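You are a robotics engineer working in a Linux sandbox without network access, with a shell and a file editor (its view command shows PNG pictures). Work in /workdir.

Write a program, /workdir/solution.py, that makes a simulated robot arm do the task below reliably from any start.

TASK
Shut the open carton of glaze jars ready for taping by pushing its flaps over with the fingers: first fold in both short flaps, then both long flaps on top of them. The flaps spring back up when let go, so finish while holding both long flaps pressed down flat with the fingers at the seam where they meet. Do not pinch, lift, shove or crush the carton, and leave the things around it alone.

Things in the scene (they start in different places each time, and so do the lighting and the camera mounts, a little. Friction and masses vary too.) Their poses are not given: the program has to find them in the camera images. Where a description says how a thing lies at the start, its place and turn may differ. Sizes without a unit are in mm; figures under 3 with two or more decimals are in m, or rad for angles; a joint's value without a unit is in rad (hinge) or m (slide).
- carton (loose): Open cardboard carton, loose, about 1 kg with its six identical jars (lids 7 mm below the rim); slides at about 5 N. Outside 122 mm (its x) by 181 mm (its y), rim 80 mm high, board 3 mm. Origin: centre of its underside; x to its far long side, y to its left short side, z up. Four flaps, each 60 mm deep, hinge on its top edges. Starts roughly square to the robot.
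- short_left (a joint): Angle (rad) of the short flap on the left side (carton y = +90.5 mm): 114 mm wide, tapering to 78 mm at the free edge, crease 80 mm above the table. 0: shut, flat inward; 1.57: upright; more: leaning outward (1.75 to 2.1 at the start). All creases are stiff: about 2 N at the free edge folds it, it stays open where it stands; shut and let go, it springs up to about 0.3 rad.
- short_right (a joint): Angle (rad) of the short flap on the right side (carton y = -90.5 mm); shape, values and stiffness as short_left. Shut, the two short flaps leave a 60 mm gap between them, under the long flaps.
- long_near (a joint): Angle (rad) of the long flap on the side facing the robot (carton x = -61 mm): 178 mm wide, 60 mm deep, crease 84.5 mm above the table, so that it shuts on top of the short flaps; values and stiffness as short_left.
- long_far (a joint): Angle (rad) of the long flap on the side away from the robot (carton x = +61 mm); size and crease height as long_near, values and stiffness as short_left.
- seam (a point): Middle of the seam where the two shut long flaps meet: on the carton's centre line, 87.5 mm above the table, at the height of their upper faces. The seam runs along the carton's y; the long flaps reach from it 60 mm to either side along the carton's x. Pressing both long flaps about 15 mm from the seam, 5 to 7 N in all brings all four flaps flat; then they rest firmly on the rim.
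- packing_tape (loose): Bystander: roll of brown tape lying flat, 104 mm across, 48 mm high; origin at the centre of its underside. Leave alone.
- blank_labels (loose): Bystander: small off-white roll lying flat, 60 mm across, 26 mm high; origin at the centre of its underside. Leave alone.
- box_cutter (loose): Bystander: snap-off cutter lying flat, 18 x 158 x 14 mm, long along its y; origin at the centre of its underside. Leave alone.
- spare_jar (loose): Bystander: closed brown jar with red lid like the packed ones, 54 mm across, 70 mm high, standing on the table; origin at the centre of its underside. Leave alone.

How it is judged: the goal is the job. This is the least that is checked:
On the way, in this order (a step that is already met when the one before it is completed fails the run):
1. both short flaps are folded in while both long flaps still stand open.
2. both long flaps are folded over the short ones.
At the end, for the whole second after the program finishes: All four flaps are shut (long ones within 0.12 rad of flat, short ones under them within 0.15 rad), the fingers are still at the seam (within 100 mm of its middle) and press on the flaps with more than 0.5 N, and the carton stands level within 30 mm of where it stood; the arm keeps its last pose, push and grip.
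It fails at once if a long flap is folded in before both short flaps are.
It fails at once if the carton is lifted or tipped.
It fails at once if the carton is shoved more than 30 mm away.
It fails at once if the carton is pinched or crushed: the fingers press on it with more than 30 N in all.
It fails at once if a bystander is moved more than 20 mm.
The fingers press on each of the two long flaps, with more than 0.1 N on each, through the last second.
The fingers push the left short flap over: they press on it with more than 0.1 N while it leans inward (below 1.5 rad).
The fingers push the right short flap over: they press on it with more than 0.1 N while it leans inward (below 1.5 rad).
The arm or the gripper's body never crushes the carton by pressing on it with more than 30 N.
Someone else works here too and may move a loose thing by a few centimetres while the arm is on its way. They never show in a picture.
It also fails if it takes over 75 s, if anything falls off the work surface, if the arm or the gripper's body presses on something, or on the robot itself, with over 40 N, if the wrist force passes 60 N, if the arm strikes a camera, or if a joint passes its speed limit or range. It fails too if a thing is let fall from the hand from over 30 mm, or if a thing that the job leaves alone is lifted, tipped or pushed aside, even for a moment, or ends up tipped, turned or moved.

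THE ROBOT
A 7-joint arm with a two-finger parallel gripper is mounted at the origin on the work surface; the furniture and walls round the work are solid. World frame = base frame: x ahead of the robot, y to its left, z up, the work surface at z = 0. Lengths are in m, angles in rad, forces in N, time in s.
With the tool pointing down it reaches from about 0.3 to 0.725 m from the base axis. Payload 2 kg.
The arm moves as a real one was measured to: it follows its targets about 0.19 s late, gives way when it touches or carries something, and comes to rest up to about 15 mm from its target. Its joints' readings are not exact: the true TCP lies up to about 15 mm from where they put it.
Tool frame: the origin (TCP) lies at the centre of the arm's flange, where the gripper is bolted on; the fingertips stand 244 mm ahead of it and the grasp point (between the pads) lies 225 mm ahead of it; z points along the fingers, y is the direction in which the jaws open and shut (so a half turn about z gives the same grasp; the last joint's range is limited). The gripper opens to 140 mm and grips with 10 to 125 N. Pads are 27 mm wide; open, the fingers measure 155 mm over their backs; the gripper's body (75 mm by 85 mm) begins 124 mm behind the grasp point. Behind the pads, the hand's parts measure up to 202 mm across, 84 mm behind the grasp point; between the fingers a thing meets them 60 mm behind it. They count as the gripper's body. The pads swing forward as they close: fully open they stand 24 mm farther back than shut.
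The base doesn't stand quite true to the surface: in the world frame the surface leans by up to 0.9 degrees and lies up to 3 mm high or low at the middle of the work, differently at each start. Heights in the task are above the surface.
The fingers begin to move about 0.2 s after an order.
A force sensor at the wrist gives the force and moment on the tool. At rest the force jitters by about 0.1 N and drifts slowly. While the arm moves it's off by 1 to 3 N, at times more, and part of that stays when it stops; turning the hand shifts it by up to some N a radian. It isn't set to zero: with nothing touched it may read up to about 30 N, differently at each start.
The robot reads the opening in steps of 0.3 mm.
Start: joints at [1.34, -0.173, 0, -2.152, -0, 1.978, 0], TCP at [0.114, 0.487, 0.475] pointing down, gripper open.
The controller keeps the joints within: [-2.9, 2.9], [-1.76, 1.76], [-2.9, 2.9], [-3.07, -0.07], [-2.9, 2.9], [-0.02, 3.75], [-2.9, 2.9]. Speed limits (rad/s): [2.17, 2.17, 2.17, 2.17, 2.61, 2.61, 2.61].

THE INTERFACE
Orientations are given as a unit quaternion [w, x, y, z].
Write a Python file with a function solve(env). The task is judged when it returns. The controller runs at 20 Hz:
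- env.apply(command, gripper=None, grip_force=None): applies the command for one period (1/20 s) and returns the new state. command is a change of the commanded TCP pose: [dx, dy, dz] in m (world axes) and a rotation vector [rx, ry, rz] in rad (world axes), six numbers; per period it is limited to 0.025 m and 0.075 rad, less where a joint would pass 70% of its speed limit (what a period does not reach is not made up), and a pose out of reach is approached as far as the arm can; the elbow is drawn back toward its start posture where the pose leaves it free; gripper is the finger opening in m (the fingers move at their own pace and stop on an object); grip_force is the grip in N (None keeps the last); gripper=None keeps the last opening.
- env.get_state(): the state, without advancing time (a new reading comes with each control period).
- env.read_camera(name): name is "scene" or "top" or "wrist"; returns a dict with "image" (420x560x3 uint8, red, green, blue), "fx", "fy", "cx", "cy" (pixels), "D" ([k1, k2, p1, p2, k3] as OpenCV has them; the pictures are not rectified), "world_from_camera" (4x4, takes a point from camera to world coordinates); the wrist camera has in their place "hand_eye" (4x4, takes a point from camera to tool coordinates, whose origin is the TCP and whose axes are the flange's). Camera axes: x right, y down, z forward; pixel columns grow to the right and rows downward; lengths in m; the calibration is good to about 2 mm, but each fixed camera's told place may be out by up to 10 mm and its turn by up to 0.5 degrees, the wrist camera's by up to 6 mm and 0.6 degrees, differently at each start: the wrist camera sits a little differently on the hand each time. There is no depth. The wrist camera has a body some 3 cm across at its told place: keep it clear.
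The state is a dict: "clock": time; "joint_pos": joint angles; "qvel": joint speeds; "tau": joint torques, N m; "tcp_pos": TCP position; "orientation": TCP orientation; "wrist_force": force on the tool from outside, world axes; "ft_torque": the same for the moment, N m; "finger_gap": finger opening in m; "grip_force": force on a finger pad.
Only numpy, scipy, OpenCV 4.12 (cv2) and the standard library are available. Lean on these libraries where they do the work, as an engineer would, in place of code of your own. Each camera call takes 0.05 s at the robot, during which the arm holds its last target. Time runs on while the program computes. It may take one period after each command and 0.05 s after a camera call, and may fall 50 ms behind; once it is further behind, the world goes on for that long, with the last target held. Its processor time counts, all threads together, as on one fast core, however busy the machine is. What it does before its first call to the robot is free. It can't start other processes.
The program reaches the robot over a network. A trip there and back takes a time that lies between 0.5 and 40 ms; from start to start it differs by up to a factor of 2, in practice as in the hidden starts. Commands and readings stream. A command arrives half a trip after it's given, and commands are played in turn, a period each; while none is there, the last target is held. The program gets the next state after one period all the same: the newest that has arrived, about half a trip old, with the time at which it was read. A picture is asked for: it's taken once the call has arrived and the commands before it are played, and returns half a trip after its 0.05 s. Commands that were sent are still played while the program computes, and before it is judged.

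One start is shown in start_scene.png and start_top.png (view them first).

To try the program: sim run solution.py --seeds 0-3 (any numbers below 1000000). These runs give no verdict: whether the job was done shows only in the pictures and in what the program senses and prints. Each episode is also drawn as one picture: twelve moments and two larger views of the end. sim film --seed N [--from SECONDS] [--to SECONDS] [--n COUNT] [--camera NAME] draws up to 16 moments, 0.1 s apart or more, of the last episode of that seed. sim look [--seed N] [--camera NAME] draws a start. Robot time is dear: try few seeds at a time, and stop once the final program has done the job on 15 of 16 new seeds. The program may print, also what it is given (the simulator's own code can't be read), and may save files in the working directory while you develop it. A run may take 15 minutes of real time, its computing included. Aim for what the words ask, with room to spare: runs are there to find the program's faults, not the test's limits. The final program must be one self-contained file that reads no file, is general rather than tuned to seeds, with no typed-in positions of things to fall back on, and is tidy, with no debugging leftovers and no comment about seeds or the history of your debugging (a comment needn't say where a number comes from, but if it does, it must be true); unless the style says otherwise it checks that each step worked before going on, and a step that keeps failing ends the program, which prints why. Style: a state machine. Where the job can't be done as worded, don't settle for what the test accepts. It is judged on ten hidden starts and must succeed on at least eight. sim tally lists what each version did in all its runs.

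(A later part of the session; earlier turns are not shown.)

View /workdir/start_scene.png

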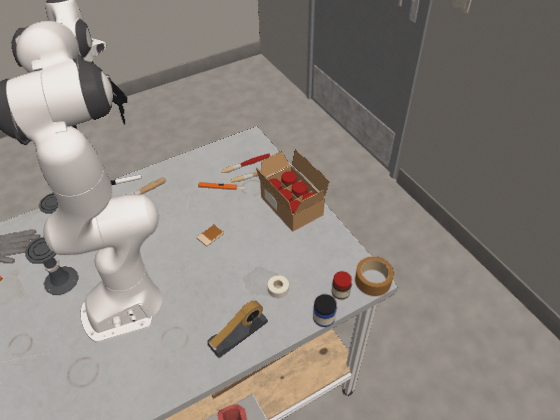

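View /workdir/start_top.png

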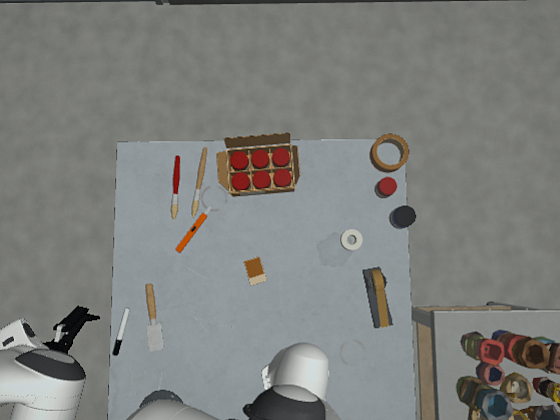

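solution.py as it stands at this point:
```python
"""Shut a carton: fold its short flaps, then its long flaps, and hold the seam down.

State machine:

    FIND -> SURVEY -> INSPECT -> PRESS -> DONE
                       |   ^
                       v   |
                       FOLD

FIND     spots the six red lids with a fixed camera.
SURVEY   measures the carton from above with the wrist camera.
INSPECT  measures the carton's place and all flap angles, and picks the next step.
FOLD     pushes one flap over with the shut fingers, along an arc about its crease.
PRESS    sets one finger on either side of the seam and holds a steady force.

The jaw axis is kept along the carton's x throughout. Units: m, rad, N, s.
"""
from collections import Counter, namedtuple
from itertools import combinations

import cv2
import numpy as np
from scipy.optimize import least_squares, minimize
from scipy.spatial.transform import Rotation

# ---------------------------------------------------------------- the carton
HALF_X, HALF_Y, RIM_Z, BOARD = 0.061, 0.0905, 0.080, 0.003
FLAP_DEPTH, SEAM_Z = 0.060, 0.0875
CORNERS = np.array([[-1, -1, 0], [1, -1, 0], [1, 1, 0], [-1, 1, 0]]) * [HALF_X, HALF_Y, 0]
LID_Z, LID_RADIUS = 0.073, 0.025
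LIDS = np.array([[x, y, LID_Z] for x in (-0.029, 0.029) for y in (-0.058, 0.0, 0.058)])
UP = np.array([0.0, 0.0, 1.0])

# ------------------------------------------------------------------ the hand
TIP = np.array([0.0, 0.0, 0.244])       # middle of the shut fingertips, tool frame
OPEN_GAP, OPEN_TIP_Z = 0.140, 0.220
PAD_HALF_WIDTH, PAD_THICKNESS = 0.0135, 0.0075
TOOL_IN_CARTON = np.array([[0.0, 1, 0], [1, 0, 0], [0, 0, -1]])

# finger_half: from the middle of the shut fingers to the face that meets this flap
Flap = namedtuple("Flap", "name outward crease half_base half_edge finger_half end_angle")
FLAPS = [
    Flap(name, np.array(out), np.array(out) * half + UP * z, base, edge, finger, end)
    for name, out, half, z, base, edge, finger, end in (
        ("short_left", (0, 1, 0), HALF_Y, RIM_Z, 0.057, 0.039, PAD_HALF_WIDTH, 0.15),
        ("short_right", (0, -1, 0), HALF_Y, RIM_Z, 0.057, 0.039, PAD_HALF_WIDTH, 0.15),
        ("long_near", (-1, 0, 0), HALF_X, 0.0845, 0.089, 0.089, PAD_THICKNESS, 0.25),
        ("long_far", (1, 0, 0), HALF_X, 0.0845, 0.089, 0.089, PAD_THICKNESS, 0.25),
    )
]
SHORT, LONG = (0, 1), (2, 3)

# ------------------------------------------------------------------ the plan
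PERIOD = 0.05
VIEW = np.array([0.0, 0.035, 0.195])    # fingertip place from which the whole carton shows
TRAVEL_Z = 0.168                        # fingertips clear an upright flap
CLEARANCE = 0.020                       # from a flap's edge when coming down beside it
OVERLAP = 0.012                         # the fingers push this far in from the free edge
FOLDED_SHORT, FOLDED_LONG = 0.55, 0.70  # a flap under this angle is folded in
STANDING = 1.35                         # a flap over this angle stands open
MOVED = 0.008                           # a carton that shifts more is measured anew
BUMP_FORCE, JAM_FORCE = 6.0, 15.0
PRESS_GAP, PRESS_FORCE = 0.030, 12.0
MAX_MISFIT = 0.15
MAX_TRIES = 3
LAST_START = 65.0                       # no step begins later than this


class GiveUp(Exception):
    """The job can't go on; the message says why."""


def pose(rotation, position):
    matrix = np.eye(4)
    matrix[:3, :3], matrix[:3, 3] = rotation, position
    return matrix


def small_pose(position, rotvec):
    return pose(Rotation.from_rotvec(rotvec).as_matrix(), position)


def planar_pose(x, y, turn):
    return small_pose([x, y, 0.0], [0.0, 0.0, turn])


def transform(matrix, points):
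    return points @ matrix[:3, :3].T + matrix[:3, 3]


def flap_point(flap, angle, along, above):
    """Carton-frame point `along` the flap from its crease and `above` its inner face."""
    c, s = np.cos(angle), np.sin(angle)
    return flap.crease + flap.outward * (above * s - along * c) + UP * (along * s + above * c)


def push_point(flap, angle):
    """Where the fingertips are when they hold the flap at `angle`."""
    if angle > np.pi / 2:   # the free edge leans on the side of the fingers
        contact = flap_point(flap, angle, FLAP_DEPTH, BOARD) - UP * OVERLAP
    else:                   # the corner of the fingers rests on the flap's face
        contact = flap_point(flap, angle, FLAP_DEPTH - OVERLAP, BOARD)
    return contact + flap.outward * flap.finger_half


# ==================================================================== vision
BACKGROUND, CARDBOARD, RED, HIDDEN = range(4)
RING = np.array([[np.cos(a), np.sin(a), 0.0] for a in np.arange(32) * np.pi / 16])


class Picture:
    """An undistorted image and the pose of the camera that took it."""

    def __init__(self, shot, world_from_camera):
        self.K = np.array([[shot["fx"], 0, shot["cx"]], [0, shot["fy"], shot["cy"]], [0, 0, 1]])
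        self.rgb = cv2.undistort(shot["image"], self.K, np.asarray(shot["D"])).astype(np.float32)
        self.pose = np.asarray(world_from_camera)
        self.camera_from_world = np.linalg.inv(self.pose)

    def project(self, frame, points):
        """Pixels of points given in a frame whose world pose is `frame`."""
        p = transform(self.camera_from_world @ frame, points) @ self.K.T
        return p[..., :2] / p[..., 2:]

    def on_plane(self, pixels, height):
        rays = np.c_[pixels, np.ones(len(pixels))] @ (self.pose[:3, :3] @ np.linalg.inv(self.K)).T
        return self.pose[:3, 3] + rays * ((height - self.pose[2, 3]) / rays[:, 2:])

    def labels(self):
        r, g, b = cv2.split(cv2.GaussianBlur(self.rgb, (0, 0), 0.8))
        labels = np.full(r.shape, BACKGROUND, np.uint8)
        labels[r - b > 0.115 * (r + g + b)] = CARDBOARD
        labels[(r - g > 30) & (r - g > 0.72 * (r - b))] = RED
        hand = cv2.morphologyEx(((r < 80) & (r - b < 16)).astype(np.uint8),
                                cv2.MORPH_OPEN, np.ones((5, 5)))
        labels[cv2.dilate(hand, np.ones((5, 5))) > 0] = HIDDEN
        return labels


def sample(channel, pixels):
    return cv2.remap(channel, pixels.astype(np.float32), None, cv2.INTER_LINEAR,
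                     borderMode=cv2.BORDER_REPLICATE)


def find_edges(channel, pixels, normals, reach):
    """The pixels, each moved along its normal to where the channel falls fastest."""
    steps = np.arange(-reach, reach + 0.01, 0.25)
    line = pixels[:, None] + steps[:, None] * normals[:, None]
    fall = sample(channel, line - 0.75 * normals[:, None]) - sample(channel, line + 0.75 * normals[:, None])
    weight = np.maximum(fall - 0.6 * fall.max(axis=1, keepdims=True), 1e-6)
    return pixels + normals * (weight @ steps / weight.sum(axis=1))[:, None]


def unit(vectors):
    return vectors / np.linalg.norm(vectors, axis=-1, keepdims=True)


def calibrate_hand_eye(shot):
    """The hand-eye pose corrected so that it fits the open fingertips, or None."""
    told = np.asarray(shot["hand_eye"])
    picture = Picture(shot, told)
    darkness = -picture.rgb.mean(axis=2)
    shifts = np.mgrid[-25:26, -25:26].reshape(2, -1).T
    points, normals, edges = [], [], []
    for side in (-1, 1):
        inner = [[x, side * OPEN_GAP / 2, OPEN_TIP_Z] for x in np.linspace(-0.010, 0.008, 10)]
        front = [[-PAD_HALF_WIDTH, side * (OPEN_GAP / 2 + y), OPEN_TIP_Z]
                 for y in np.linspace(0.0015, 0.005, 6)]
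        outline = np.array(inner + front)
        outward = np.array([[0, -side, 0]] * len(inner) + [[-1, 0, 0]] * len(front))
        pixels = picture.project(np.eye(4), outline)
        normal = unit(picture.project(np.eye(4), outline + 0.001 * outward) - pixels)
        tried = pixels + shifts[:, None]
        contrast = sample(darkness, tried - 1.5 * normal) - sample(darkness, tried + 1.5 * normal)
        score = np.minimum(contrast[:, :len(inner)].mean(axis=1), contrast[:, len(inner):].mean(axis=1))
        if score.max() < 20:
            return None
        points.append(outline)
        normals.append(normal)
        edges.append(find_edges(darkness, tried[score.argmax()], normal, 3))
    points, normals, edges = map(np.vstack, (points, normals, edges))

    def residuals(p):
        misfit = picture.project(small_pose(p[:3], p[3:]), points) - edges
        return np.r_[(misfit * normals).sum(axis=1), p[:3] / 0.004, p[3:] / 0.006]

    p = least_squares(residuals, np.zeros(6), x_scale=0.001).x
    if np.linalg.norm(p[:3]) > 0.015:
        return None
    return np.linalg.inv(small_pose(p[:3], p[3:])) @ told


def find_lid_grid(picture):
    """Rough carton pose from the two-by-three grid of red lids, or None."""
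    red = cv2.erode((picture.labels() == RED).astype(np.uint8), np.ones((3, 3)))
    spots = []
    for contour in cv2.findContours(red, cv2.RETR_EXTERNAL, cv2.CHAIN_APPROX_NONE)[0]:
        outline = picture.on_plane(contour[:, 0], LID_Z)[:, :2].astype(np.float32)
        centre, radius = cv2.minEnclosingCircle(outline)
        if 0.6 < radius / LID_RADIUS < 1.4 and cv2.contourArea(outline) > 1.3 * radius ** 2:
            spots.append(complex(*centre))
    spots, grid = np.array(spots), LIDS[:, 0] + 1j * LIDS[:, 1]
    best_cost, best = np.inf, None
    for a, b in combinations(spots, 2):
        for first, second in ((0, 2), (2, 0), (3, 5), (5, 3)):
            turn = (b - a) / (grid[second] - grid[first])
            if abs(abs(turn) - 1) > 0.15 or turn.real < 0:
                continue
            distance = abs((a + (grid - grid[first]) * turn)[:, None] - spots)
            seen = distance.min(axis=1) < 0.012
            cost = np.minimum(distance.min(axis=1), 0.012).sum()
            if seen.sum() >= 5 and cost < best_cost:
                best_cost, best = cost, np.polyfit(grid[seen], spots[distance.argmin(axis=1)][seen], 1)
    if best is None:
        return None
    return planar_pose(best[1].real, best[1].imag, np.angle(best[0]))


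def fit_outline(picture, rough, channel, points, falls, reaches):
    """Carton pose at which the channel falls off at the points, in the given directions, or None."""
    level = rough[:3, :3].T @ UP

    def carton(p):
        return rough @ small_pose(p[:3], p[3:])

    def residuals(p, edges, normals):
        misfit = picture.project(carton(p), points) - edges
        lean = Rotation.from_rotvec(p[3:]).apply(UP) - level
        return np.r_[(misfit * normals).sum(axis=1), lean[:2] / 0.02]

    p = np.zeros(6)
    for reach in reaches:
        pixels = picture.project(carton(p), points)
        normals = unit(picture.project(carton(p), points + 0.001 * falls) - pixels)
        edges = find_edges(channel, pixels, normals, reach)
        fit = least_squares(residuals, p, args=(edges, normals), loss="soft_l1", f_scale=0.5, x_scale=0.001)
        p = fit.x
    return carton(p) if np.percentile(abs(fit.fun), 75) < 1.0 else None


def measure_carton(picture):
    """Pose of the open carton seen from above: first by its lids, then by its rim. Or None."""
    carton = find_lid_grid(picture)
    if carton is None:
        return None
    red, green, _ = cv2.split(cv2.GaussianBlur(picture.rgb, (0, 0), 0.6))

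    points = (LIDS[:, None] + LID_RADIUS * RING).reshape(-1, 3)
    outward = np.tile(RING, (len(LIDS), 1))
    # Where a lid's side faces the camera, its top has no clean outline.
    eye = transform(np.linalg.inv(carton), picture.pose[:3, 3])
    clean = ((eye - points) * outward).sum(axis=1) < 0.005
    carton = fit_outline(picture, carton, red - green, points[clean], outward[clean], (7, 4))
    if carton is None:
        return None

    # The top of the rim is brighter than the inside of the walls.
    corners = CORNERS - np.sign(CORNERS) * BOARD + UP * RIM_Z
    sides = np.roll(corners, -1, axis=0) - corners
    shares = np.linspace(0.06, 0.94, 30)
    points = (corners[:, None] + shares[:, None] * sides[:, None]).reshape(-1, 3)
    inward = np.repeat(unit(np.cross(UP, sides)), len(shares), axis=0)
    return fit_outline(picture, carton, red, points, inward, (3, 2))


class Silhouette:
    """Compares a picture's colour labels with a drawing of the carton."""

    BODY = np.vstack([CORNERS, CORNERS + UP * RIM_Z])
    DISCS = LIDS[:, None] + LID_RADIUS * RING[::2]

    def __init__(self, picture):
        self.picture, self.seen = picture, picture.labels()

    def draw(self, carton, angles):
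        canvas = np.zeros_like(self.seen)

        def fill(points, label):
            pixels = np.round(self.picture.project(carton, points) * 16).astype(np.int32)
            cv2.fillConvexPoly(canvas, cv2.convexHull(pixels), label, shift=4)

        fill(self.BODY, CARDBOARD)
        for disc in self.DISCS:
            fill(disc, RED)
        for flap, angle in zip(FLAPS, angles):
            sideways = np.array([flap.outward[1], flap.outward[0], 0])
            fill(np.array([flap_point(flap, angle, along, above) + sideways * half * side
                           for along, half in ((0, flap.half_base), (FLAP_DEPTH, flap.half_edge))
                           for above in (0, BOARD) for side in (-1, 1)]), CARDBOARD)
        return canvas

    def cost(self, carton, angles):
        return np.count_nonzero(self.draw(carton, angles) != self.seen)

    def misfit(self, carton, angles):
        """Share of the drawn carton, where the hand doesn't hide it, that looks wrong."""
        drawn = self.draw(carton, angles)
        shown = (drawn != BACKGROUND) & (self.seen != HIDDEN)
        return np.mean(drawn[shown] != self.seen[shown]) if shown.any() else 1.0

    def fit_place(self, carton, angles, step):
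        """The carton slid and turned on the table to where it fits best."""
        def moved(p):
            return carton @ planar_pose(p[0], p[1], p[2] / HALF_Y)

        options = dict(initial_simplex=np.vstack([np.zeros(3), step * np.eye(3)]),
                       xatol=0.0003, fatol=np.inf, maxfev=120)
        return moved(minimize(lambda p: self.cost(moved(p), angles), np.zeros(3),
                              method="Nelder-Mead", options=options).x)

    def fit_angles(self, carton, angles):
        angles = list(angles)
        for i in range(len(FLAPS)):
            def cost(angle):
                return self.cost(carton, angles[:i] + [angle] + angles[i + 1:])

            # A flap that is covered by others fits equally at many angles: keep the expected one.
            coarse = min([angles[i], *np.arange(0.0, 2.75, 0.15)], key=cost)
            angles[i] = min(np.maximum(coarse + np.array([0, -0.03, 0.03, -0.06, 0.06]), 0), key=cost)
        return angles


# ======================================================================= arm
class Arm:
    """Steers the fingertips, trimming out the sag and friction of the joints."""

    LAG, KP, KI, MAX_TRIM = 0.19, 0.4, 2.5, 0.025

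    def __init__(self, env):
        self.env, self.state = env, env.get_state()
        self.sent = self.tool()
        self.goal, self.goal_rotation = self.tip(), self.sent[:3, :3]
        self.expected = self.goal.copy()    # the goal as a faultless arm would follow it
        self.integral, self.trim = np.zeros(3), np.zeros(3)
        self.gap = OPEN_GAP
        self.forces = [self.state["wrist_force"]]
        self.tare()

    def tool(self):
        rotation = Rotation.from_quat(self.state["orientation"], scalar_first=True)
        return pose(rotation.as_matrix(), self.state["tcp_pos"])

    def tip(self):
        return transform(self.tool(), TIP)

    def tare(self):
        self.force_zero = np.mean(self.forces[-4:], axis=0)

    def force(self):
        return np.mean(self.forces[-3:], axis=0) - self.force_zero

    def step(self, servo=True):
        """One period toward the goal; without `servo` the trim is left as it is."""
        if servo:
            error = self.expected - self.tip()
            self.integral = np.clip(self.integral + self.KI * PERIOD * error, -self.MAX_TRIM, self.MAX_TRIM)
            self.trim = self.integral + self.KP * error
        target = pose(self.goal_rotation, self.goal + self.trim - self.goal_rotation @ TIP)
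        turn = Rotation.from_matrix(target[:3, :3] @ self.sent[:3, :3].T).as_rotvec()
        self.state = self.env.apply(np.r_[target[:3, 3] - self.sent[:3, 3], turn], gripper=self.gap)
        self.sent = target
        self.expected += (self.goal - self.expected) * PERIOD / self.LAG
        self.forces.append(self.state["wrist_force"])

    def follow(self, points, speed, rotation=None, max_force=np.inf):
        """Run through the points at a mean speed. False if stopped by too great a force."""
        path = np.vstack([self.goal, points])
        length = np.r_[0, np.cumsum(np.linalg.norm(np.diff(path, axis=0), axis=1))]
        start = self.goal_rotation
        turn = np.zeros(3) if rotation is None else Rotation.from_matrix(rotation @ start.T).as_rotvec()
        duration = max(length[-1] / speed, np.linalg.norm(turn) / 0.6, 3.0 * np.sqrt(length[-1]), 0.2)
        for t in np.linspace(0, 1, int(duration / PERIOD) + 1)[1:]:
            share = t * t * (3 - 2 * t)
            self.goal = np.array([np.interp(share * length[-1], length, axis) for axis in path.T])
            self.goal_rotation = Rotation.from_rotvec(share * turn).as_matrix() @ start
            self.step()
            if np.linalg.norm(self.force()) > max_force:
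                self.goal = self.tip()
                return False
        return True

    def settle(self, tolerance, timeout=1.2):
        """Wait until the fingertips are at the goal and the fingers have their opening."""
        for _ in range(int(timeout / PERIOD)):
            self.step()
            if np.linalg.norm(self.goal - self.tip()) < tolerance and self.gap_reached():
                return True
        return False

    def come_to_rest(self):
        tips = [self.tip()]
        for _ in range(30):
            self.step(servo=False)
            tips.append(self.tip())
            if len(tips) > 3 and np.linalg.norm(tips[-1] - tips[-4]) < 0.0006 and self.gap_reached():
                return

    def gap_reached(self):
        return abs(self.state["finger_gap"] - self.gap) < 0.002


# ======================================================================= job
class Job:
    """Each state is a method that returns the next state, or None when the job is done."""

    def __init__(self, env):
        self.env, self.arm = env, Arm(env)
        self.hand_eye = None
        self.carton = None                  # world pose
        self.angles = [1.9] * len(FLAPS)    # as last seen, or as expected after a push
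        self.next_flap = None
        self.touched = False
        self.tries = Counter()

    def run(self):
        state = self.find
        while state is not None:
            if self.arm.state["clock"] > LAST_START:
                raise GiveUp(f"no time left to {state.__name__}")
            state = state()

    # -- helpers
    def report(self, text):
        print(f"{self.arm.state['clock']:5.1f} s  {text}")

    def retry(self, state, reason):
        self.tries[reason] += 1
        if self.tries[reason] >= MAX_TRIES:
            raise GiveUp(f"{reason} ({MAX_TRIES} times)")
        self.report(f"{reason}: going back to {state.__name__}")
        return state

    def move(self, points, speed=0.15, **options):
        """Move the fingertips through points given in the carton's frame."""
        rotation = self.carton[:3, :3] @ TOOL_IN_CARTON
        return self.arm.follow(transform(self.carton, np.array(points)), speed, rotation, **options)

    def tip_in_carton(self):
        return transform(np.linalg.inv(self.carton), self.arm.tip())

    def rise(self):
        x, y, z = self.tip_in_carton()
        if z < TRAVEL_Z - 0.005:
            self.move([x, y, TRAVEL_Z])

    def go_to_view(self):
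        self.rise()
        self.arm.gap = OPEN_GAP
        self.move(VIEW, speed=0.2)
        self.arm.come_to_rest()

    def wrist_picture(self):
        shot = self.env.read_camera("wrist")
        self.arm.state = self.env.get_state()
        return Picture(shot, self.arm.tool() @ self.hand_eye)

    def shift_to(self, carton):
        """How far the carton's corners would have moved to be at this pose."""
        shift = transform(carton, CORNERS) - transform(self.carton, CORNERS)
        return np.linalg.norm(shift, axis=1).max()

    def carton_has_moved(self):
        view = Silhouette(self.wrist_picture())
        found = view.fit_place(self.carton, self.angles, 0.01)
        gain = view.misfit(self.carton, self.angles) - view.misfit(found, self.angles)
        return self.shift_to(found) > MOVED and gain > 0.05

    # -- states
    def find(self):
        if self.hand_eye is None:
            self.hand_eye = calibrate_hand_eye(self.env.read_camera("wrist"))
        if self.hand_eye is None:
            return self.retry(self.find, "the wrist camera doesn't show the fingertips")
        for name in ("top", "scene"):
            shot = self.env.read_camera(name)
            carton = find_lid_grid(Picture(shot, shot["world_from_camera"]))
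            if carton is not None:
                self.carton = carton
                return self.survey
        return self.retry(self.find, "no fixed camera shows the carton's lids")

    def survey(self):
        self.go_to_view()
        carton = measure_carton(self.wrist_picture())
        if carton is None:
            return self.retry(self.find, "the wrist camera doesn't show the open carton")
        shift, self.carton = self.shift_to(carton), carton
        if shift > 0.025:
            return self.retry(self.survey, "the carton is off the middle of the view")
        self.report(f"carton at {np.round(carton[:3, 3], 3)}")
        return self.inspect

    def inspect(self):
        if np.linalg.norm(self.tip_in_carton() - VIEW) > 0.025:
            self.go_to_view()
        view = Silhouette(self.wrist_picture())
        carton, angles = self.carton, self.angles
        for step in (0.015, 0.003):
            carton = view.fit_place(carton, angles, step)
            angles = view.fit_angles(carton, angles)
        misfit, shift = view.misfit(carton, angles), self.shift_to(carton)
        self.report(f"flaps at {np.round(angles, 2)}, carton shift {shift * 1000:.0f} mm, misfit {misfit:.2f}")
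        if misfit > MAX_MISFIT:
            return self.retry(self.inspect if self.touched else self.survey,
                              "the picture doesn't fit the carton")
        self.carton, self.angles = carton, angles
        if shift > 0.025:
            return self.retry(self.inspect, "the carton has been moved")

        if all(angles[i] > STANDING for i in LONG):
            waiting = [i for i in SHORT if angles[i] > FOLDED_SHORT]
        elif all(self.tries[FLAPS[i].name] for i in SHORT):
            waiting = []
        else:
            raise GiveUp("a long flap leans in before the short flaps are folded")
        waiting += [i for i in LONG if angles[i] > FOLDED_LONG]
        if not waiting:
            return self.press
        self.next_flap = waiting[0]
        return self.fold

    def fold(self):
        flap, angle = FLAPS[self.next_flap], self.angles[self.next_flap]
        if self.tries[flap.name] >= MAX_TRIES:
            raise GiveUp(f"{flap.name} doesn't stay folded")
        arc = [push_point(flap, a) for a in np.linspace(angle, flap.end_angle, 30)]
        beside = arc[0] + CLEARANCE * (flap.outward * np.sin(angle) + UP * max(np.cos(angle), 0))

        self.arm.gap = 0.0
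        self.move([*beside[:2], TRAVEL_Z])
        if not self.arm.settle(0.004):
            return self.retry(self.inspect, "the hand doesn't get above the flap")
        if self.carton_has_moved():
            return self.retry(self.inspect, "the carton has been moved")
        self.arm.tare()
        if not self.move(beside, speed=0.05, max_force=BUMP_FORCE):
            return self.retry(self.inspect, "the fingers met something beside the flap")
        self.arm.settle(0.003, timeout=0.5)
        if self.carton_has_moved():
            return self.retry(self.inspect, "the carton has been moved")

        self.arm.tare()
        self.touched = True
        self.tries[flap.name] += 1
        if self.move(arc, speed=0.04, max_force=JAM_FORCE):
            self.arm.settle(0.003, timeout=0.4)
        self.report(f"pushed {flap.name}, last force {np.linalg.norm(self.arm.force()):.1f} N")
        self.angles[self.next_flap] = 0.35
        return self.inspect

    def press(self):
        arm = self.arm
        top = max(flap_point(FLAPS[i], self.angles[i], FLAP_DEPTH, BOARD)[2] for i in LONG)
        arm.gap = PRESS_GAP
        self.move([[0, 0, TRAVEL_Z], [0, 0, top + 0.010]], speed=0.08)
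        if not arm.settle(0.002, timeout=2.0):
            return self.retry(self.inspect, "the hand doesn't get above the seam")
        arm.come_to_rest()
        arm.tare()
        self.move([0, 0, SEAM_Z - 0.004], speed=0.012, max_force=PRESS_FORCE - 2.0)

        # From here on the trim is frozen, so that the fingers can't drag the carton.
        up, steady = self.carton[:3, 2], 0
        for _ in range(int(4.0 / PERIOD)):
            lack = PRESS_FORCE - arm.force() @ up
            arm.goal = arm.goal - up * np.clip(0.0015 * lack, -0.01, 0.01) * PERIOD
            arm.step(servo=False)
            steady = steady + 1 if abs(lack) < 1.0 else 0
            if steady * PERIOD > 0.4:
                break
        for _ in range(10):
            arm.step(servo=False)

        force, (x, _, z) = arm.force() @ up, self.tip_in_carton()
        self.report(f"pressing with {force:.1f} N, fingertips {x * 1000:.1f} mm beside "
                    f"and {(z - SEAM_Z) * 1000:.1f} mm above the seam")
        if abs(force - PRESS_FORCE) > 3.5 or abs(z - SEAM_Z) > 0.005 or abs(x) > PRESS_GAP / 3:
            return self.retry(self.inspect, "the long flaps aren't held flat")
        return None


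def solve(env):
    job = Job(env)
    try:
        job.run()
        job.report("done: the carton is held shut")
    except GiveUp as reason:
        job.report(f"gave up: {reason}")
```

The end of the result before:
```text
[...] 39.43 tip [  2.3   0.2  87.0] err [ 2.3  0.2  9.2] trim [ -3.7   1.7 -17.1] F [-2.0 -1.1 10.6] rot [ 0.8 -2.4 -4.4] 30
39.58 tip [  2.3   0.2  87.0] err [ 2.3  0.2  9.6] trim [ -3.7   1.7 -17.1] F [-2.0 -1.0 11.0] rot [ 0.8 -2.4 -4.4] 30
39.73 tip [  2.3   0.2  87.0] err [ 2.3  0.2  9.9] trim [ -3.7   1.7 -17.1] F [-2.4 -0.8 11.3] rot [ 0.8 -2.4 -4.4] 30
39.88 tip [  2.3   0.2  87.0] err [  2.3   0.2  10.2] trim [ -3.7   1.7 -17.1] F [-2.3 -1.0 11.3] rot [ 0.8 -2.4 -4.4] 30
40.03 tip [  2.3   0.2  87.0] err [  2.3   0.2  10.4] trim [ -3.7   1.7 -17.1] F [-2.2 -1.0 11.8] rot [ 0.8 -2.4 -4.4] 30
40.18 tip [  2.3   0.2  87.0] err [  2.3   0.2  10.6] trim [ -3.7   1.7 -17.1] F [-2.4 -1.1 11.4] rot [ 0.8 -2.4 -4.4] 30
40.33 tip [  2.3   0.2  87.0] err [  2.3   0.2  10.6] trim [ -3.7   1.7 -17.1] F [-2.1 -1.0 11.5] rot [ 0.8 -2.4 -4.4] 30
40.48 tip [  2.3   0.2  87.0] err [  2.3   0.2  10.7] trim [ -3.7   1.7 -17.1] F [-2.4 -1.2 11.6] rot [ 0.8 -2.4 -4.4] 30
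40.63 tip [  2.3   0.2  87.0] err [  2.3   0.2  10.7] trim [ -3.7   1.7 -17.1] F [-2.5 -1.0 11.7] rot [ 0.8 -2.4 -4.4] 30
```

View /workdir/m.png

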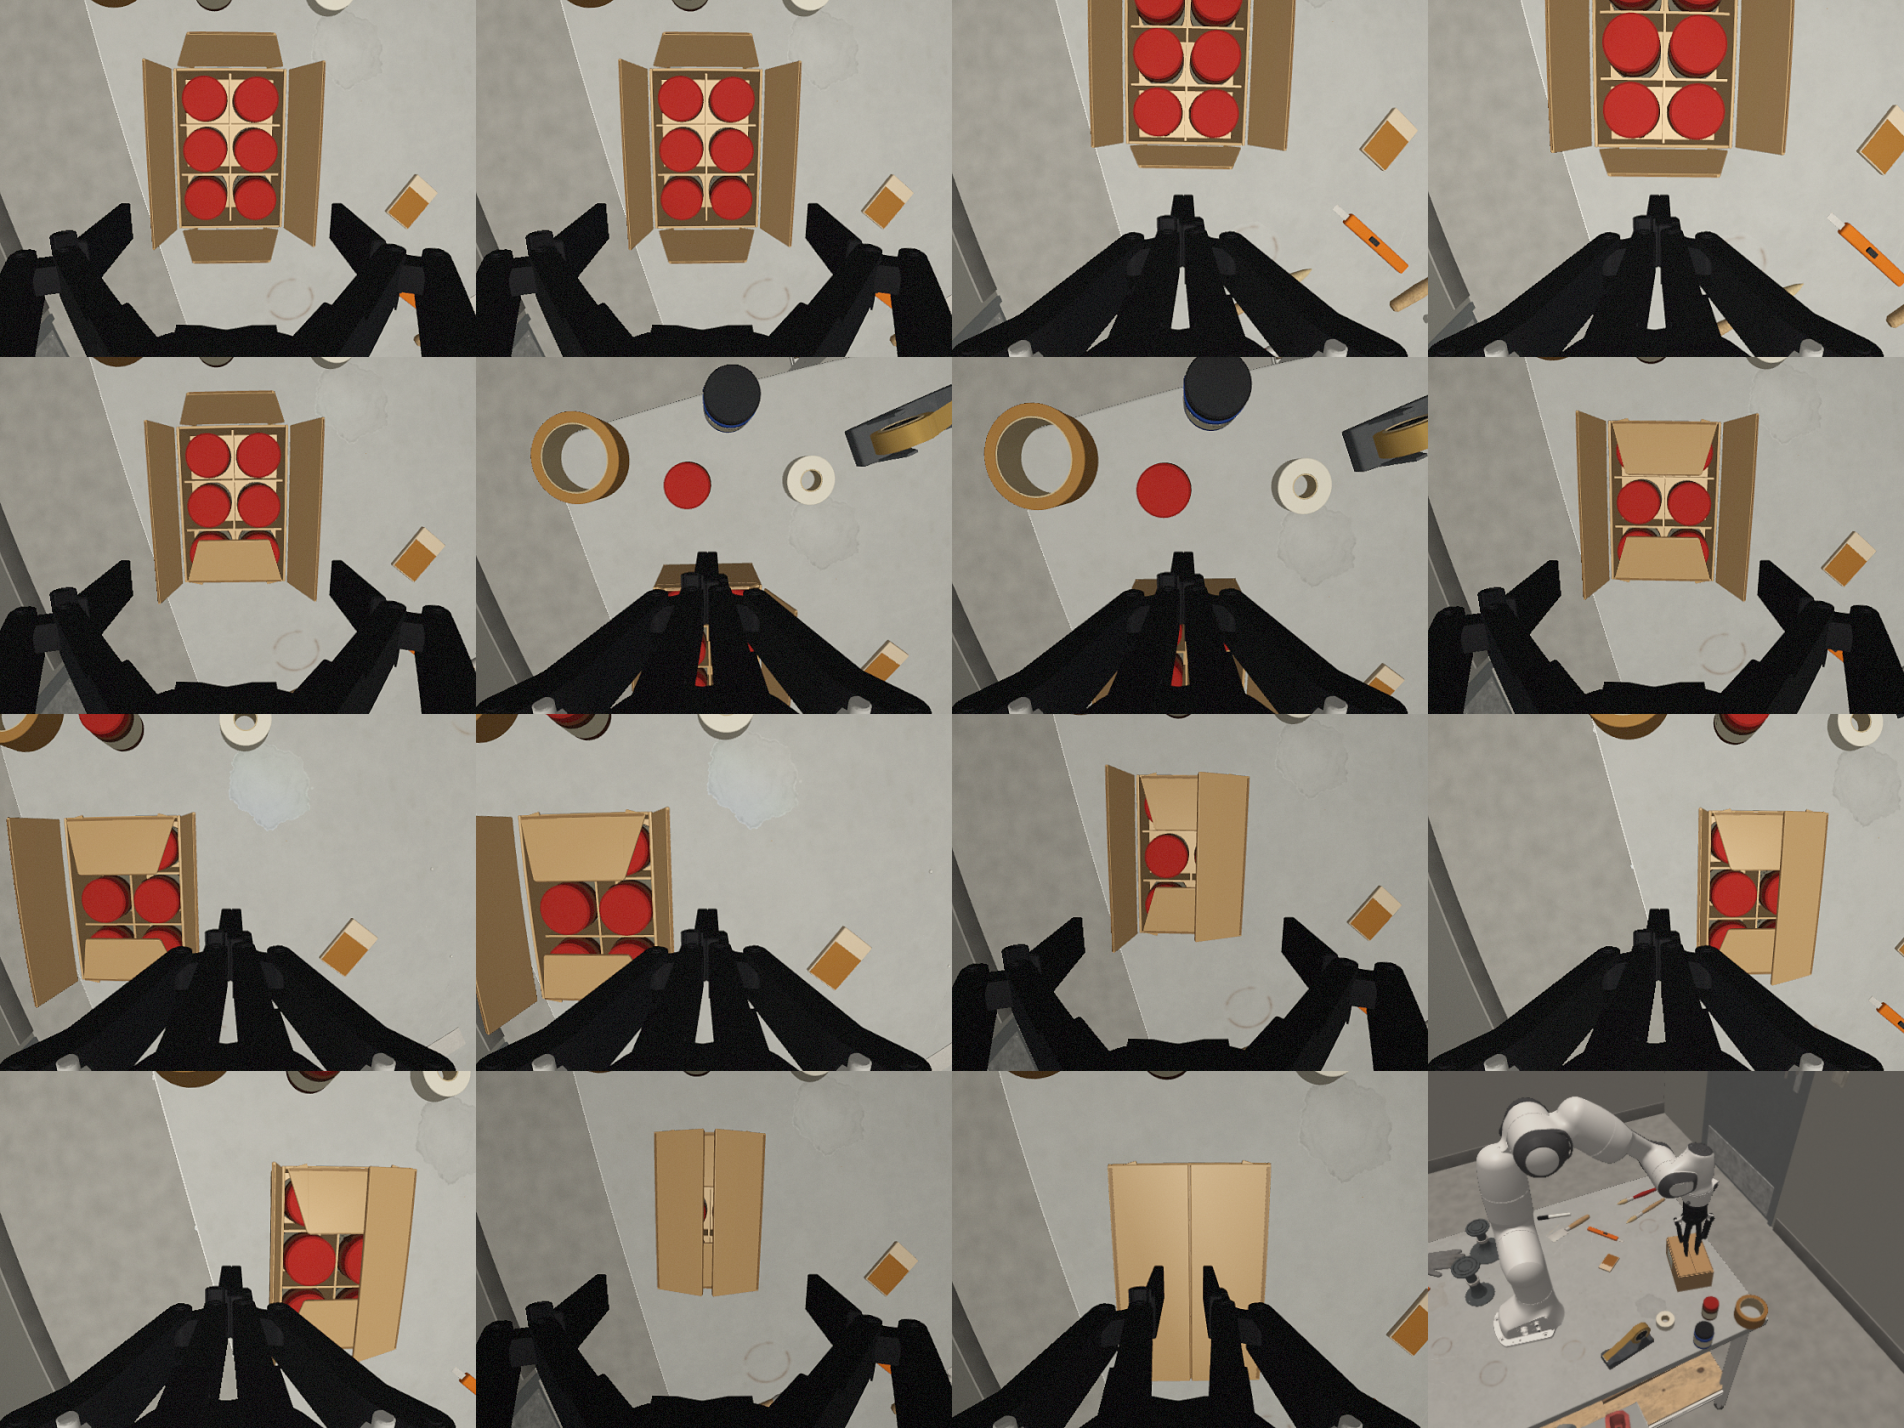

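```bash
cd /workdir; cat > dev/rep.py <<'E'
import sys,pickle,glob;sys.path.insert(0,'/workdir')
from solution import *
np.set_printoptions(precision=2,suppress=True,linewidth=190)
rows=[]
fs=sorted(glob.glob('data/log_*'))
for f in [fs[int(a)] for a in sys.argv[1:]]:
    L=pickle.load(open(f,'rb'));print(f);row=[]
    for n,r,st,C,a,he in L['pics']:
        if n!='wrist' or C is None or st['finger_gap']<.1: continue
        T=pose(Rotation.from_quat(st['orientation'],scalar_first=True).as_matrix(),st['tcp_pos'])
        P=Picture(r,T@he);v=Silhouette(P);c=C
        for step in(.015,.003): c=v.fit_place(c,a,step);a=v.fit_angles(c,a)
        print('  ',np.array(a),round(v.misfit(c,a),3),(c-C)[:2,3]*1e3)
        pal=np.array([[200,200,200],[60,120,160],[0,0,255],[0,0,0]],np.uint8)
        im=pal[v.seen];im[(v.draw(c,a)!=v.seen)&(v.seen!=3)]=(255,0,0)
        row.append(np.hstack([P.rgb[10:330,130:410,::-1].astype(np.uint8),im[10:330,130:410]]))
    rows.append(np.hstack([row[1],row[-2],row[-1]]))
cv2.imwrite('m.png',np.vstack(rows[-4:]))
E
python3 dev/rep.py 0 1 2 3 4
```

View /workdir/m.png

```text
data/log_17992155776.pkl
   [1.87 1.89 2.04 1.9 ] 0.05 [ 18.66 -14.05]
   [1.87 1.87 2.01 1.9 ] 0.058 [-0.1  -1.14]
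   [0.32 1.87 2.01 1.9 ] 0.057 [-0.28 -0.09]
   [0.32 0.   2.01 1.9 ] 0.058 [-0.13 -0.14]
   [0.   0.03 0.3  1.9 ] 0.055 [0.12 0.95]
   [0.45 0.24 0.   0.  ] 0.034 [-0.01  0.43]
data/log_17992157290.pkl
   [1.77 1.87 1.9  1.8 ] 0.081 [ 7.84 -0.91]
   [1.77 1.87 1.9  1.8 ] 0.071 [-0.5  -0.47]
   [0.35 1.87 1.9  1.8 ] 0.065 [-0.31  0.24]
   [0.35 0.   1.9  1.8 ] 0.063 [0.23 0.3 ]
   [0.   0.   0.03 1.8 ] 0.052 [0.62 0.32]
   [0.48 0.66 0.   0.  ] 0.032 [0.32 1.07]
data/log_17992157299.pkl
   [1.98 1.9  2.04 1.83] 0.064 [17.45 -8.3 ]
   [1.95 1.87 2.01 1.8 ] 0.064 [-0.47  0.17]
   [0.32 1.84 2.01 1.8 ] 0.064 [ 0.17 -1.29]
   [0.3  0.   2.01 1.8 ] 0.063 [0.24 0.94]
   [0.   0.09 0.06 1.8 ] 0.053 [ 0.4  -0.31]
   [1.23 0.09 0.   0.  ] 0.034 [0.5  0.57]
data/log_17992157318.pkl
   [1.77 1.9  1.9  1.77] 0.128 [10.5  -5.18]
   [1.77 1.87 1.87 1.77] 0.125 [-0.43 -0.35]
   [0.32 1.87 1.87 1.77] 0.12 [-0.2  -0.02]
   [0.32 0.03 1.87 1.77] 0.108 [-0.08  0.14]
   [0.   0.   0.3  1.74] 0.075 [1.29 0.74]
   [0.   0.   0.3  0.24] 0.053 [ 0.29 -0.43]
data/log_17992157370.pkl
   [1.98 2.01 1.83 1.74] 0.064 [  0.61 -11.02]
   [1.95 1.98 1.8  1.74] 0.064 [-0.06 -0.35]
   [0.35 1.98 1.8  1.74] 0.069 [-0.26 -0.27]
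   [0.33 0.   1.8  1.74] 0.069 [0.28 0.14]
   [0.   0.   0.03 1.74] 0.049 [0.55 0.3 ]
   [0.93 0.27 0.   0.  ] 0.033 [-0.04  0.69]
```

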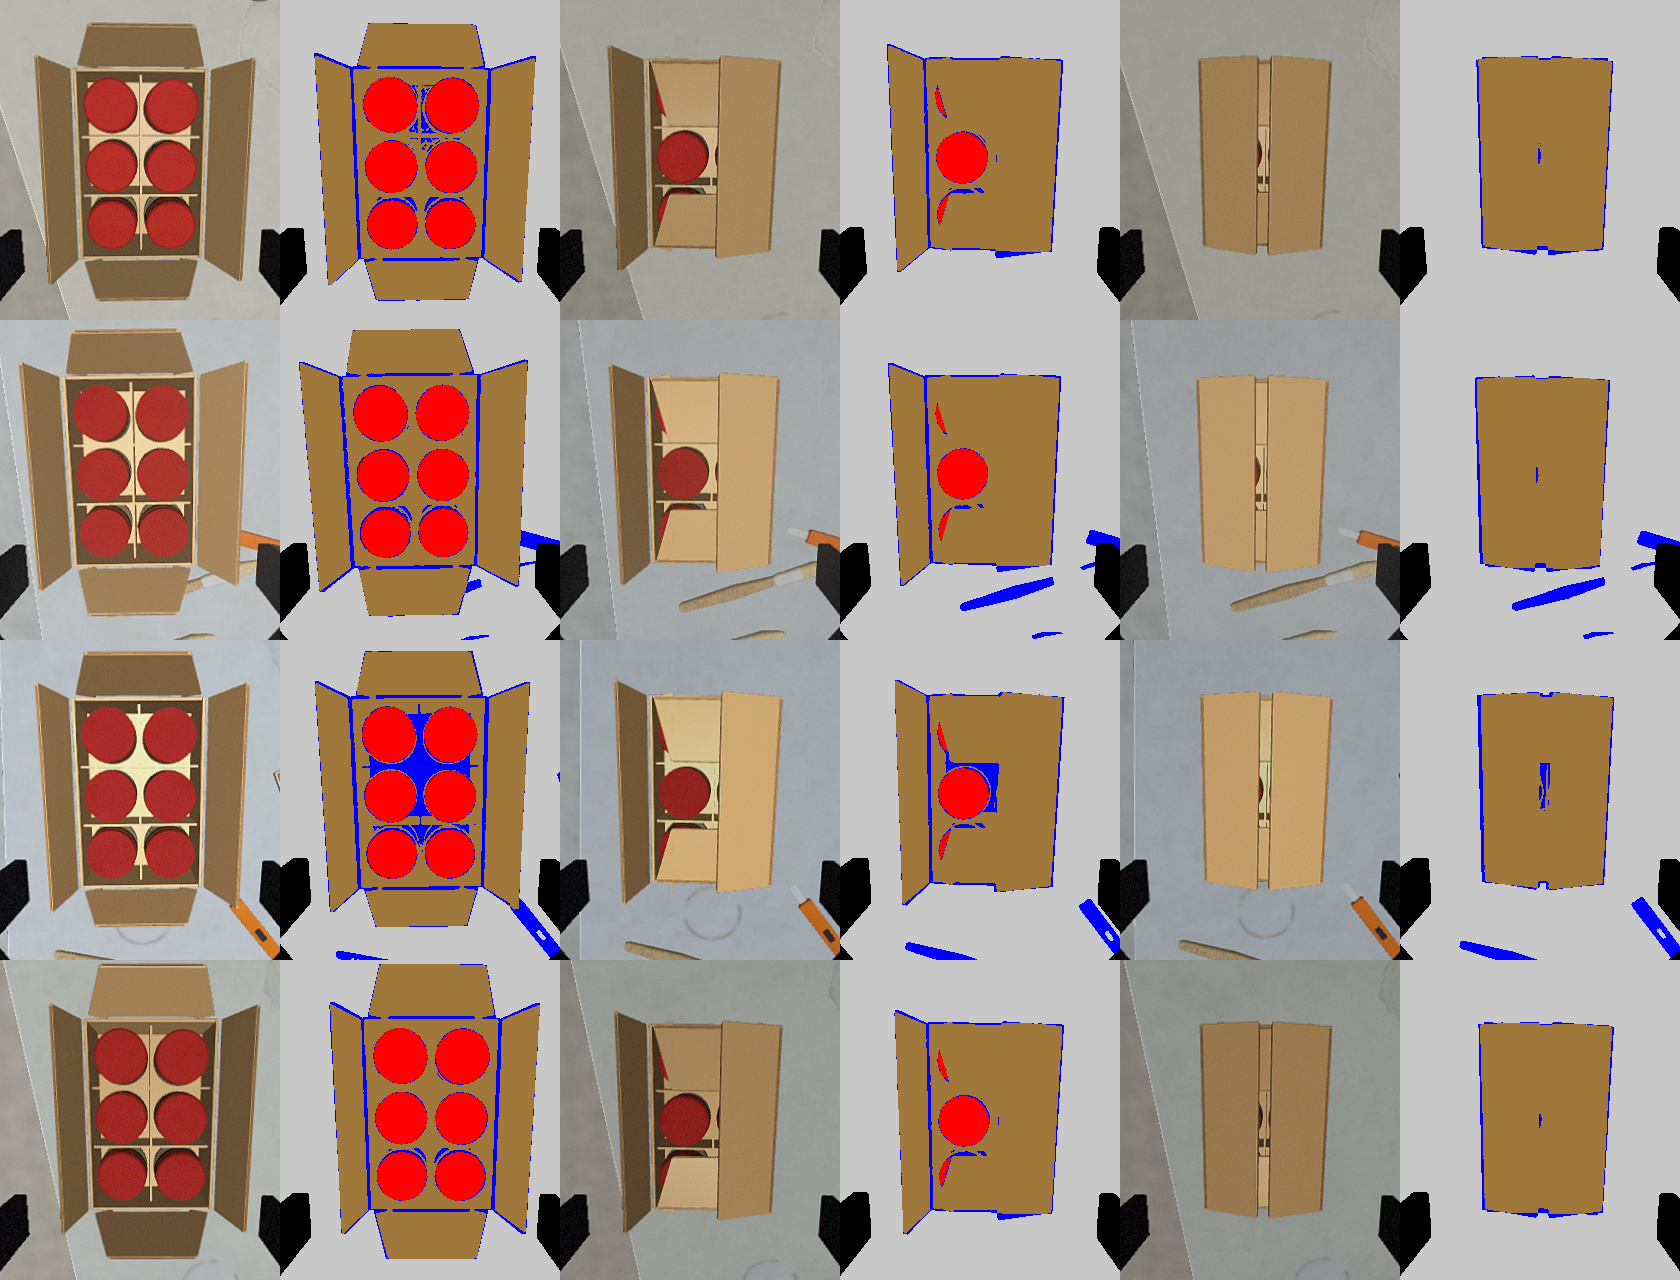

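```bash
cd /workdir; cat > dev/st.py <<'E'
import sys,pickle,glob;sys.path.insert(0,'/workdir')
from solution import *
from scipy.signal import lfilter
np.set_printoptions(precision=3,suppress=True,linewidth=190)
D=[]
for f in sorted(glob.glob('data/log_*')):
    L=pickle.load(open(f,'rb'))
    tip=np.array([transform(pose(Rotation.from_quat(s[0]['orientation'],scalar_first=True).as_matrix(),s[0]['tcp_pos']),TIP) for s in L['steps']])
    u=np.array([s[1]+s[3] for s in L['steps']]);D.append((tip,u))
    W=[p for p in L['pics'] if p[0]=='wrist' and p[3] is not None and p[2]['finger_gap']>.1]
    for n,r,st,C,a,he in (W[1],W[-1]):
        T=pose(Rotation.from_quat(st['orientation'],scalar_first=True).as_matrix(),st['tcp_pos'])
        P=Picture(r,T@he);v=Silhouette(P);d=v.draw(C,a);R,G,B=cv2.split(cv2.GaussianBlur(P.rgb,(0,0),.8))
        cb=cv2.erode((d==1).astype(np.uint8),np.ones((7,7)))>0;bg=(cv2.dilate(d,np.ones((15,15)))==0)&(v.seen!=3)
        for nm,q in(('ratio',(R-B)/(R+G+B+1)),('diff',R-B),('sqrt',(R-B)/np.sqrt(R+G+B+1))):
            print(nm,np.percentile(q[cb],[10,25,50]),np.percentile(q[bg],[50,90]),end=' | ')
        print()
for d in(0,1,2,3):
  for al in(.26,.33,.4,.5,.7,1):
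    e=[]
    for tip,u in D:
        uu=np.vstack([np.repeat(u[:1],d,0),u])[:len(u)]-u[0];y=lfilter([al],[1,al-1],uu,axis=0)+u[0]
        e.append(np.diff((tip-y)[::3],axis=0))
    print(d,al,round(np.sqrt((np.vstack(e)**2).mean())*1e3,2),end='; ')
  print()
E
python3 dev/st.py
```

```text
ratio [0.161 0.186 0.207] [0.019 0.048] | diff [45.02  54.199 64.958] [ 9.707 21.866] | sqrt [2.724 3.285 3.72 ] [0.426 1.028] | 
ratio [0.204 0.211 0.216] [0.021 0.053] | diff [72.988 76.173 78.184] [ 9.161 19.763] | sqrt [3.868 3.987 4.099] [0.44  1.025] | 
ratio [0.114 0.194 0.202] [0.02  0.031] | diff [43.622 57.039 60.04 ] [10.926 14.141] | sqrt [2.408 3.126 3.47 ] [0.47  0.661] | 
ratio [0.197 0.2   0.202] [0.023 0.034] | diff [70.781 74.149 74.921] [10.313 12.825] | sqrt [3.763 3.857 3.891] [0.482 0.658] | 
ratio [0.121 0.182 0.192] [-0.009 -0.001] | diff [47.609 62.348 66.583] [-5.276 -0.383] | sqrt [2.91  3.346 3.594] [-0.221 -0.017] | 
ratio [0.185 0.188 0.19 ] [-0.011 -0.001] | diff [81.188 84.209 85.307] [-5.083 -0.337] | sqrt [3.905 3.976 4.025] [-0.233 -0.016] | 
ratio [0.075 0.177 0.21 ] [-0.022 -0.01 ] | diff [34.102 55.646 65.274] [-12.9    -5.053] | sqrt [1.587 3.101 3.674] [-0.539 -0.22 ] | 
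ratio [0.192 0.194 0.196] [-0.026 -0.011] | diff [80.346 89.49  90.285] [-12.391  -4.731] | sqrt [4.065 4.184 4.212] [-0.57  -0.229] | 
ratio [0.068 0.184 0.208] [0.003 0.032] | diff [28.3   49.073 51.849] [ 1.682 14.873] | sqrt [1.367 3.163 3.314] [0.074 0.69 ] | 
ratio [0.203 0.207 0.209] [0.003 0.036] | diff [69.618 73.095 74.019] [ 1.429 13.422] | sqrt [3.747 3.891 3.934] [0.069 0.695] | 
0 0.26 3.26; 0 0.33 3.79; 0 0.4 4.24; 0 0.5 4.74; 0 0.7 5.35; 0 1 5.81; 
1 0.26 2.46; 1 0.33 2.88; 1 0.4 3.29; 1 0.5 3.76; 1 0.7 4.38; 1 1 4.87; 
2 0.26 1.86; 2 0.33 2.03; 2 0.4 2.34; 2 0.5 2.75; 2 0.7 3.35; 2 1 3.84; 
3 0.26 1.76; 3 0.33 1.54; 3 0.4 1.6; 3 0.5 1.84; 3 0.7 2.32; 3 1 2.78;
```

```bash
cd /workdir; python3 - <<'E'
s=open('solution.py').read()
def rep(a,b):
    global s
    assert s.count(a)==1,a
    s=s.replace(a,b)
rep("labels[r - b > 0.115 * (r + g + b)] = CARDBOARD","labels[r - b > 1.9 * np.sqrt(r + g + b)] = CARDBOARD    # holds in shade and in bright light")
rep('''            pixels = np.round(self.picture.project(carton, points) * 16).astype(np.int32)
            cv2.fillConvexPoly(canvas, cv2.convexHull(pixels), label, shift=4)
''','''            pixels = self.picture.project(carton, points)
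            pixels -= 0.5 * np.sign(pixels - pixels.mean(axis=0))   # filling takes in the border pixels
            cv2.fillConvexPoly(canvas, cv2.convexHull(np.int32(pixels * 16)), label, shift=4)
''')
rep("np.arange(0.0, 2.75, 0.15)","np.arange(SPRUNG, 2.75, 0.15)")
rep("np.maximum(coarse + np.array([0, -0.03, 0.03, -0.06, 0.06]), 0)","np.maximum(coarse + np.array([0, -0.03, 0.03, -0.06, 0.06]), SPRUNG)")
rep("FLAP_DEPTH, SEAM_Z = 0.060, 0.0875\n","FLAP_DEPTH, SEAM_Z = 0.060, 0.0875\nSPRUNG = 0.3                            # a shut flap that is let go springs up to this angle\n")
rep("self.angles[self.next_flap] = 0.35","self.angles[self.next_flap] = SPRUNG")
rep("MAX_MISFIT = 0.15","MAX_MISFIT = 0.20")
s=s.replace("PAD_THICKNESS, 0.25)","PAD_THICKNESS, 0.30)")
rep("from collections import Counter, namedtuple","from collections import Counter, deque, namedtuple")
rep("LAG, KP, KI, MAX_TRIM = 0.19, 0.4, 2.5, 0.025","KP, KI, MAX_TRIM = 0.4, 2.5, 0.025\n    DELAY, SMOOTHING = 3, 0.5               # the arm's lag: dead periods, then a first-order rise")
rep("        self.integral, self.trim =","        self.past_goals = deque([self.goal], maxlen=self.DELAY + 1)\n        self.integral, self.trim =")
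rep("        self.expected += (self.goal - self.expected) * PERIOD / self.LAG\n","        self.past_goals.append(self.goal)\n        self.expected += self.SMOOTHING * (self.past_goals[0] - self.expected)\n")
rep('''        top = max(flap_point(FLAPS[i], self.angles[i], FLAP_DEPTH, BOARD)[2] for i in LONG)
        arm.gap = PRESS_GAP
        self.move([[0, 0, TRAVEL_Z], [0, 0, top + 0.010]], speed=0.08)
''','''        above_flaps = flap_point(FLAPS[LONG[0]], FOLDED_LONG, FLAP_DEPTH, BOARD)[2] + 0.004
        arm.gap = PRESS_GAP
        self.move([0, 0, above_flaps], speed=0.07)
''')
rep("speed=0.012, max_force=PRESS_FORCE - 2.0","speed=0.016, max_force=PRESS_FORCE - 2.0")
open('solution.py','w').write(s)
E
python3 dev/rep.py 0 1 2 3 4; cat solution.py dev/tail.py > dev/logged.py; sim run dev/logged.py --seeds 6-9
```

```text
data/log_17992155776.pkl
   [1.9  1.9  2.04 1.93] 0.047 [ 18.42 -14.5 ]
   [1.87 1.9  2.04 1.9 ] 0.048 [-0.14 -0.57]
   [0.32 1.87 2.01 1.9 ] 0.043 [-0.06 -0.23]
   [0.3  0.3  2.04 1.9 ] 0.046 [0.02 0.39]
   [0.3  0.3  0.35 1.9 ] 0.043 [0.46 1.14]
   [0.3  0.3  0.36 0.35] 0.035 [-0.13 -0.06]
data/log_17992157290.pkl
   [1.8  1.9  1.93 1.8 ] 0.061 [ 8.22 -0.82]
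   [1.77 1.9  1.93 1.8 ] 0.053 [-0.09  0.27]
   [0.35 1.87 1.93 1.8 ] 0.055 [0.16 0.01]
   [0.3  0.3  1.93 1.8 ] 0.053 [1.1  0.89]
   [0.3  0.3  0.35 1.8 ] 0.045 [1.14 0.54]
   [0.3  0.33 0.36 0.35] 0.035 [-0.44  0.15]
data/log_17992157299.pkl
   [2.01 1.9  2.04 1.84] 0.058 [16.7  -8.37]
   [1.95 1.9  2.04 1.8 ] 0.055 [-0.23  0.56]
   [0.3  1.87 2.04 1.8 ] 0.052 [ 0.64 -0.68]
   [0.3  0.3  2.04 1.8 ] 0.05 [0.76 1.04]
   [0.3  0.3  0.35 1.8 ] 0.044 [0.83 0.2 ]
   [0.3  0.3  0.36 0.35] 0.035 [-0.14  0.51]
data/log_17992157318.pkl
   [1.77 1.9  1.9  1.77] 0.062 [10.43 -5.21]
   [1.77 1.9  1.9  1.77] 0.062 [0.04 0.44]
   [0.3  1.87 1.9  1.77] 0.061 [ 0.08 -0.27]
   [0.3  0.3  1.9  1.77] 0.061 [-0.03  0.36]
   [0.3  0.3  0.35 1.74] 0.041 [1.87 0.45]
   [0.3  0.3  0.36 0.35] 0.034 [-0.45 -0.43]
data/log_17992157370.pkl
   [1.98 2.01 1.83 1.77] 0.061 [  0.49 -10.96]
   [1.95 2.01 1.8  1.77] 0.062 [-0.13  0.04]
   [0.32 1.98 1.8  1.77] 0.06 [-0.69 -0.33]
   [0.33 0.3  1.8  1.77] 0.064 [-0.3   0.01]
   [0.3  0.3  0.3  1.74] 0.046 [1.05 0.63]
   [0.3  0.3  0.33 0.35] 0.037 [-0.71  0.3 ]
seed 6: ran (45.81 s, 0.64 s of it while the program computed)
  peaks (forces smoothed over 0.04 s; joint_speed as a share of its limit): {'wrist_N': 11.47, 'joint_speed': 0.32}
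  printed:
      3.8 s  carton at [ 0.531 -0.025  0.004]
      3.8 s  flaps at [2.13 1.95 1.98 1.87], carton shift 1 mm, misfit 0.06
      9.7 s  pushed short_left, last force 2.4 N
     11.5 s  flaps at [0.33 1.95 1.98 1.87], carton shift 0 mm, misfit 0.06
     17.1 s  pushed short_right, last force 3.6 N
     19.4 s  flaps at [0.3  0.3  1.98 1.87], carton shift 0 mm, misfit 0.06
     24.9 s  pushed long_near, last force 6.6 N
     27.0 s  flaps at [0.3  0.3  0.36 1.84], carton shift 1 mm, misfit 0.05
     33.4 s  pushed long_far, last force 3.7 N
     35.6 s  flaps at [0.3  0.3  0.33 0.33], carton shift 1 mm, misfit 0.04
     44.4 s  pressing with 11.4 N, fingertips 4.3 mm beside and -0.3 mm above the seam
     44.4 s  done: the carton is held shut
    he corr [-0.7  2.3  6.3]
seed 7: ran (43.27 s, 0.59 s of it while the program computed)
  peaks (forces smoothed over 0.04 s; joint_speed as a share of its limit): {'wrist_N': 11.94, 'joint_speed': 0.28}
  printed:
      3.1 s  carton at [0.505 0.178 0.005]
      3.2 s  flaps at [1.84 2.07 1.77 2.04], carton shift 0 mm, misfit 0.06
      9.1 s  pushed short_left, last force 3.0 N
     11.0 s  flaps at [0.3  2.07 1.74 2.04], carton shift 1 mm, misfit 0.06
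     16.7 s  pushed short_right, last force 3.2 N
     18.9 s  flaps at [0.3  0.3  1.74 2.04], carton shift 1 mm, misfit 0.06
     23.9 s  pushed long_near, last force 5.8 N
     26.0 s  flaps at [0.3  0.3  0.36 2.01], carton shift 1 mm, misfit 0.04
     31.6 s  pushed long_far, last force 4.7 N
     33.6 s  flaps at [0.3  0.3  0.36 0.36], carton shift 1 mm, misfit 0.04
     41.8 s  pressing with 11.4 N, fingertips 3.8 mm beside and 0.1 mm above the seam
     41.8 s  done: the carton is held shut
    he corr [-1.  -0.4  3.1]
seed 8: ran (43.57 s, 0.69 s of it while the program computed)
  peaks (forces smoothed over 0.04 s; joint_speed as a share of its limit): {'wrist_N': 11.46, 'joint_speed': 0.27}
  printed:
      3.5 s  carton at [0.499 0.062 0.002]
      3.5 s  flaps at [2.07 1.9  1.9  1.87], carton shift 1 mm, misfit 0.06
      9.0 s  pushed short_left, last force 2.5 N
     10.9 s  flaps at [0.33 1.87 1.9  1.87], carton shift 1 mm, misfit 0.05
     16.3 s  pushed short_right, last force 3.2 N
     18.6 s  flaps at [0.3  0.33 1.9  1.87], carton shift 1 mm, misfit 0.06
     24.0 s  pushed long_near, last force 5.9 N
     26.1 s  flaps at [0.3  0.3  0.36 1.87], carton shift 1 mm, misfit 0.05
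     31.4 s  pushed long_far, last force 4.3 N
     33.4 s  flaps at [0.3  0.3  0.33 0.33], carton shift 0 mm, misfit 0.03
     42.1 s  pressing with 11.6 N, fingertips 4.2 mm beside and -0.3 mm above the seam
     42.1 s  done: the carton is held shut
    he corr [-1.9 -0.5  2.9]
seed 9: ran (41.43 s, 0.61 s of it while the program computed)
  peaks (forces smoothed over 0.04 s; joint_speed as a share of its limit): {'wrist_N': 11.75, 'joint_speed': 0.32}
  printed:
      3.8 s  carton at [0.554 0.004 0.002]
      3.8 s  flaps at [2.01 2.55 2.04 2.07], carton shift 0 mm, misfit 0.05
      8.9 s  pushed short_left, last force 2.1 N
     11.0 s  flaps at [0.3  2.04 2.04 2.07], carton shift 0 mm, misfit 0.04
     16.9 s  pushed short_right, last force 3.7 N
     19.2 s  flaps at [0.3  0.3  2.04 2.07], carton shift 1 mm, misfit 0.05
     24.4 s  pushed long_near, last force 5.4 N
     26.5 s  flaps at [0.3  0.3  0.33 2.04], carton shift 2 mm, misfit 0.04
     31.9 s  pushed long_far, last force 3.7 N
     34.1 s  flaps at [0.3  0.3  0.33 0.3 ], carton shift 1 mm, misfit 0.04
     40.0 s  pressing with 11.6 N, fingertips 4.4 mm beside and -1.3 mm above the seam
     40.0 s  done: the carton is held shut
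    he corr [-0.   3.2  3.2]
seed 6 drawn, picture: /workdir/pics/film_11_6.png
seed 7 drawn, picture: /workdir/pics/film_11_7.png
seed 8 drawn, picture: /workdir/pics/film_11_8.png
seed 9 drawn, picture: /workdir/pics/film_11_9.png
4 run
```

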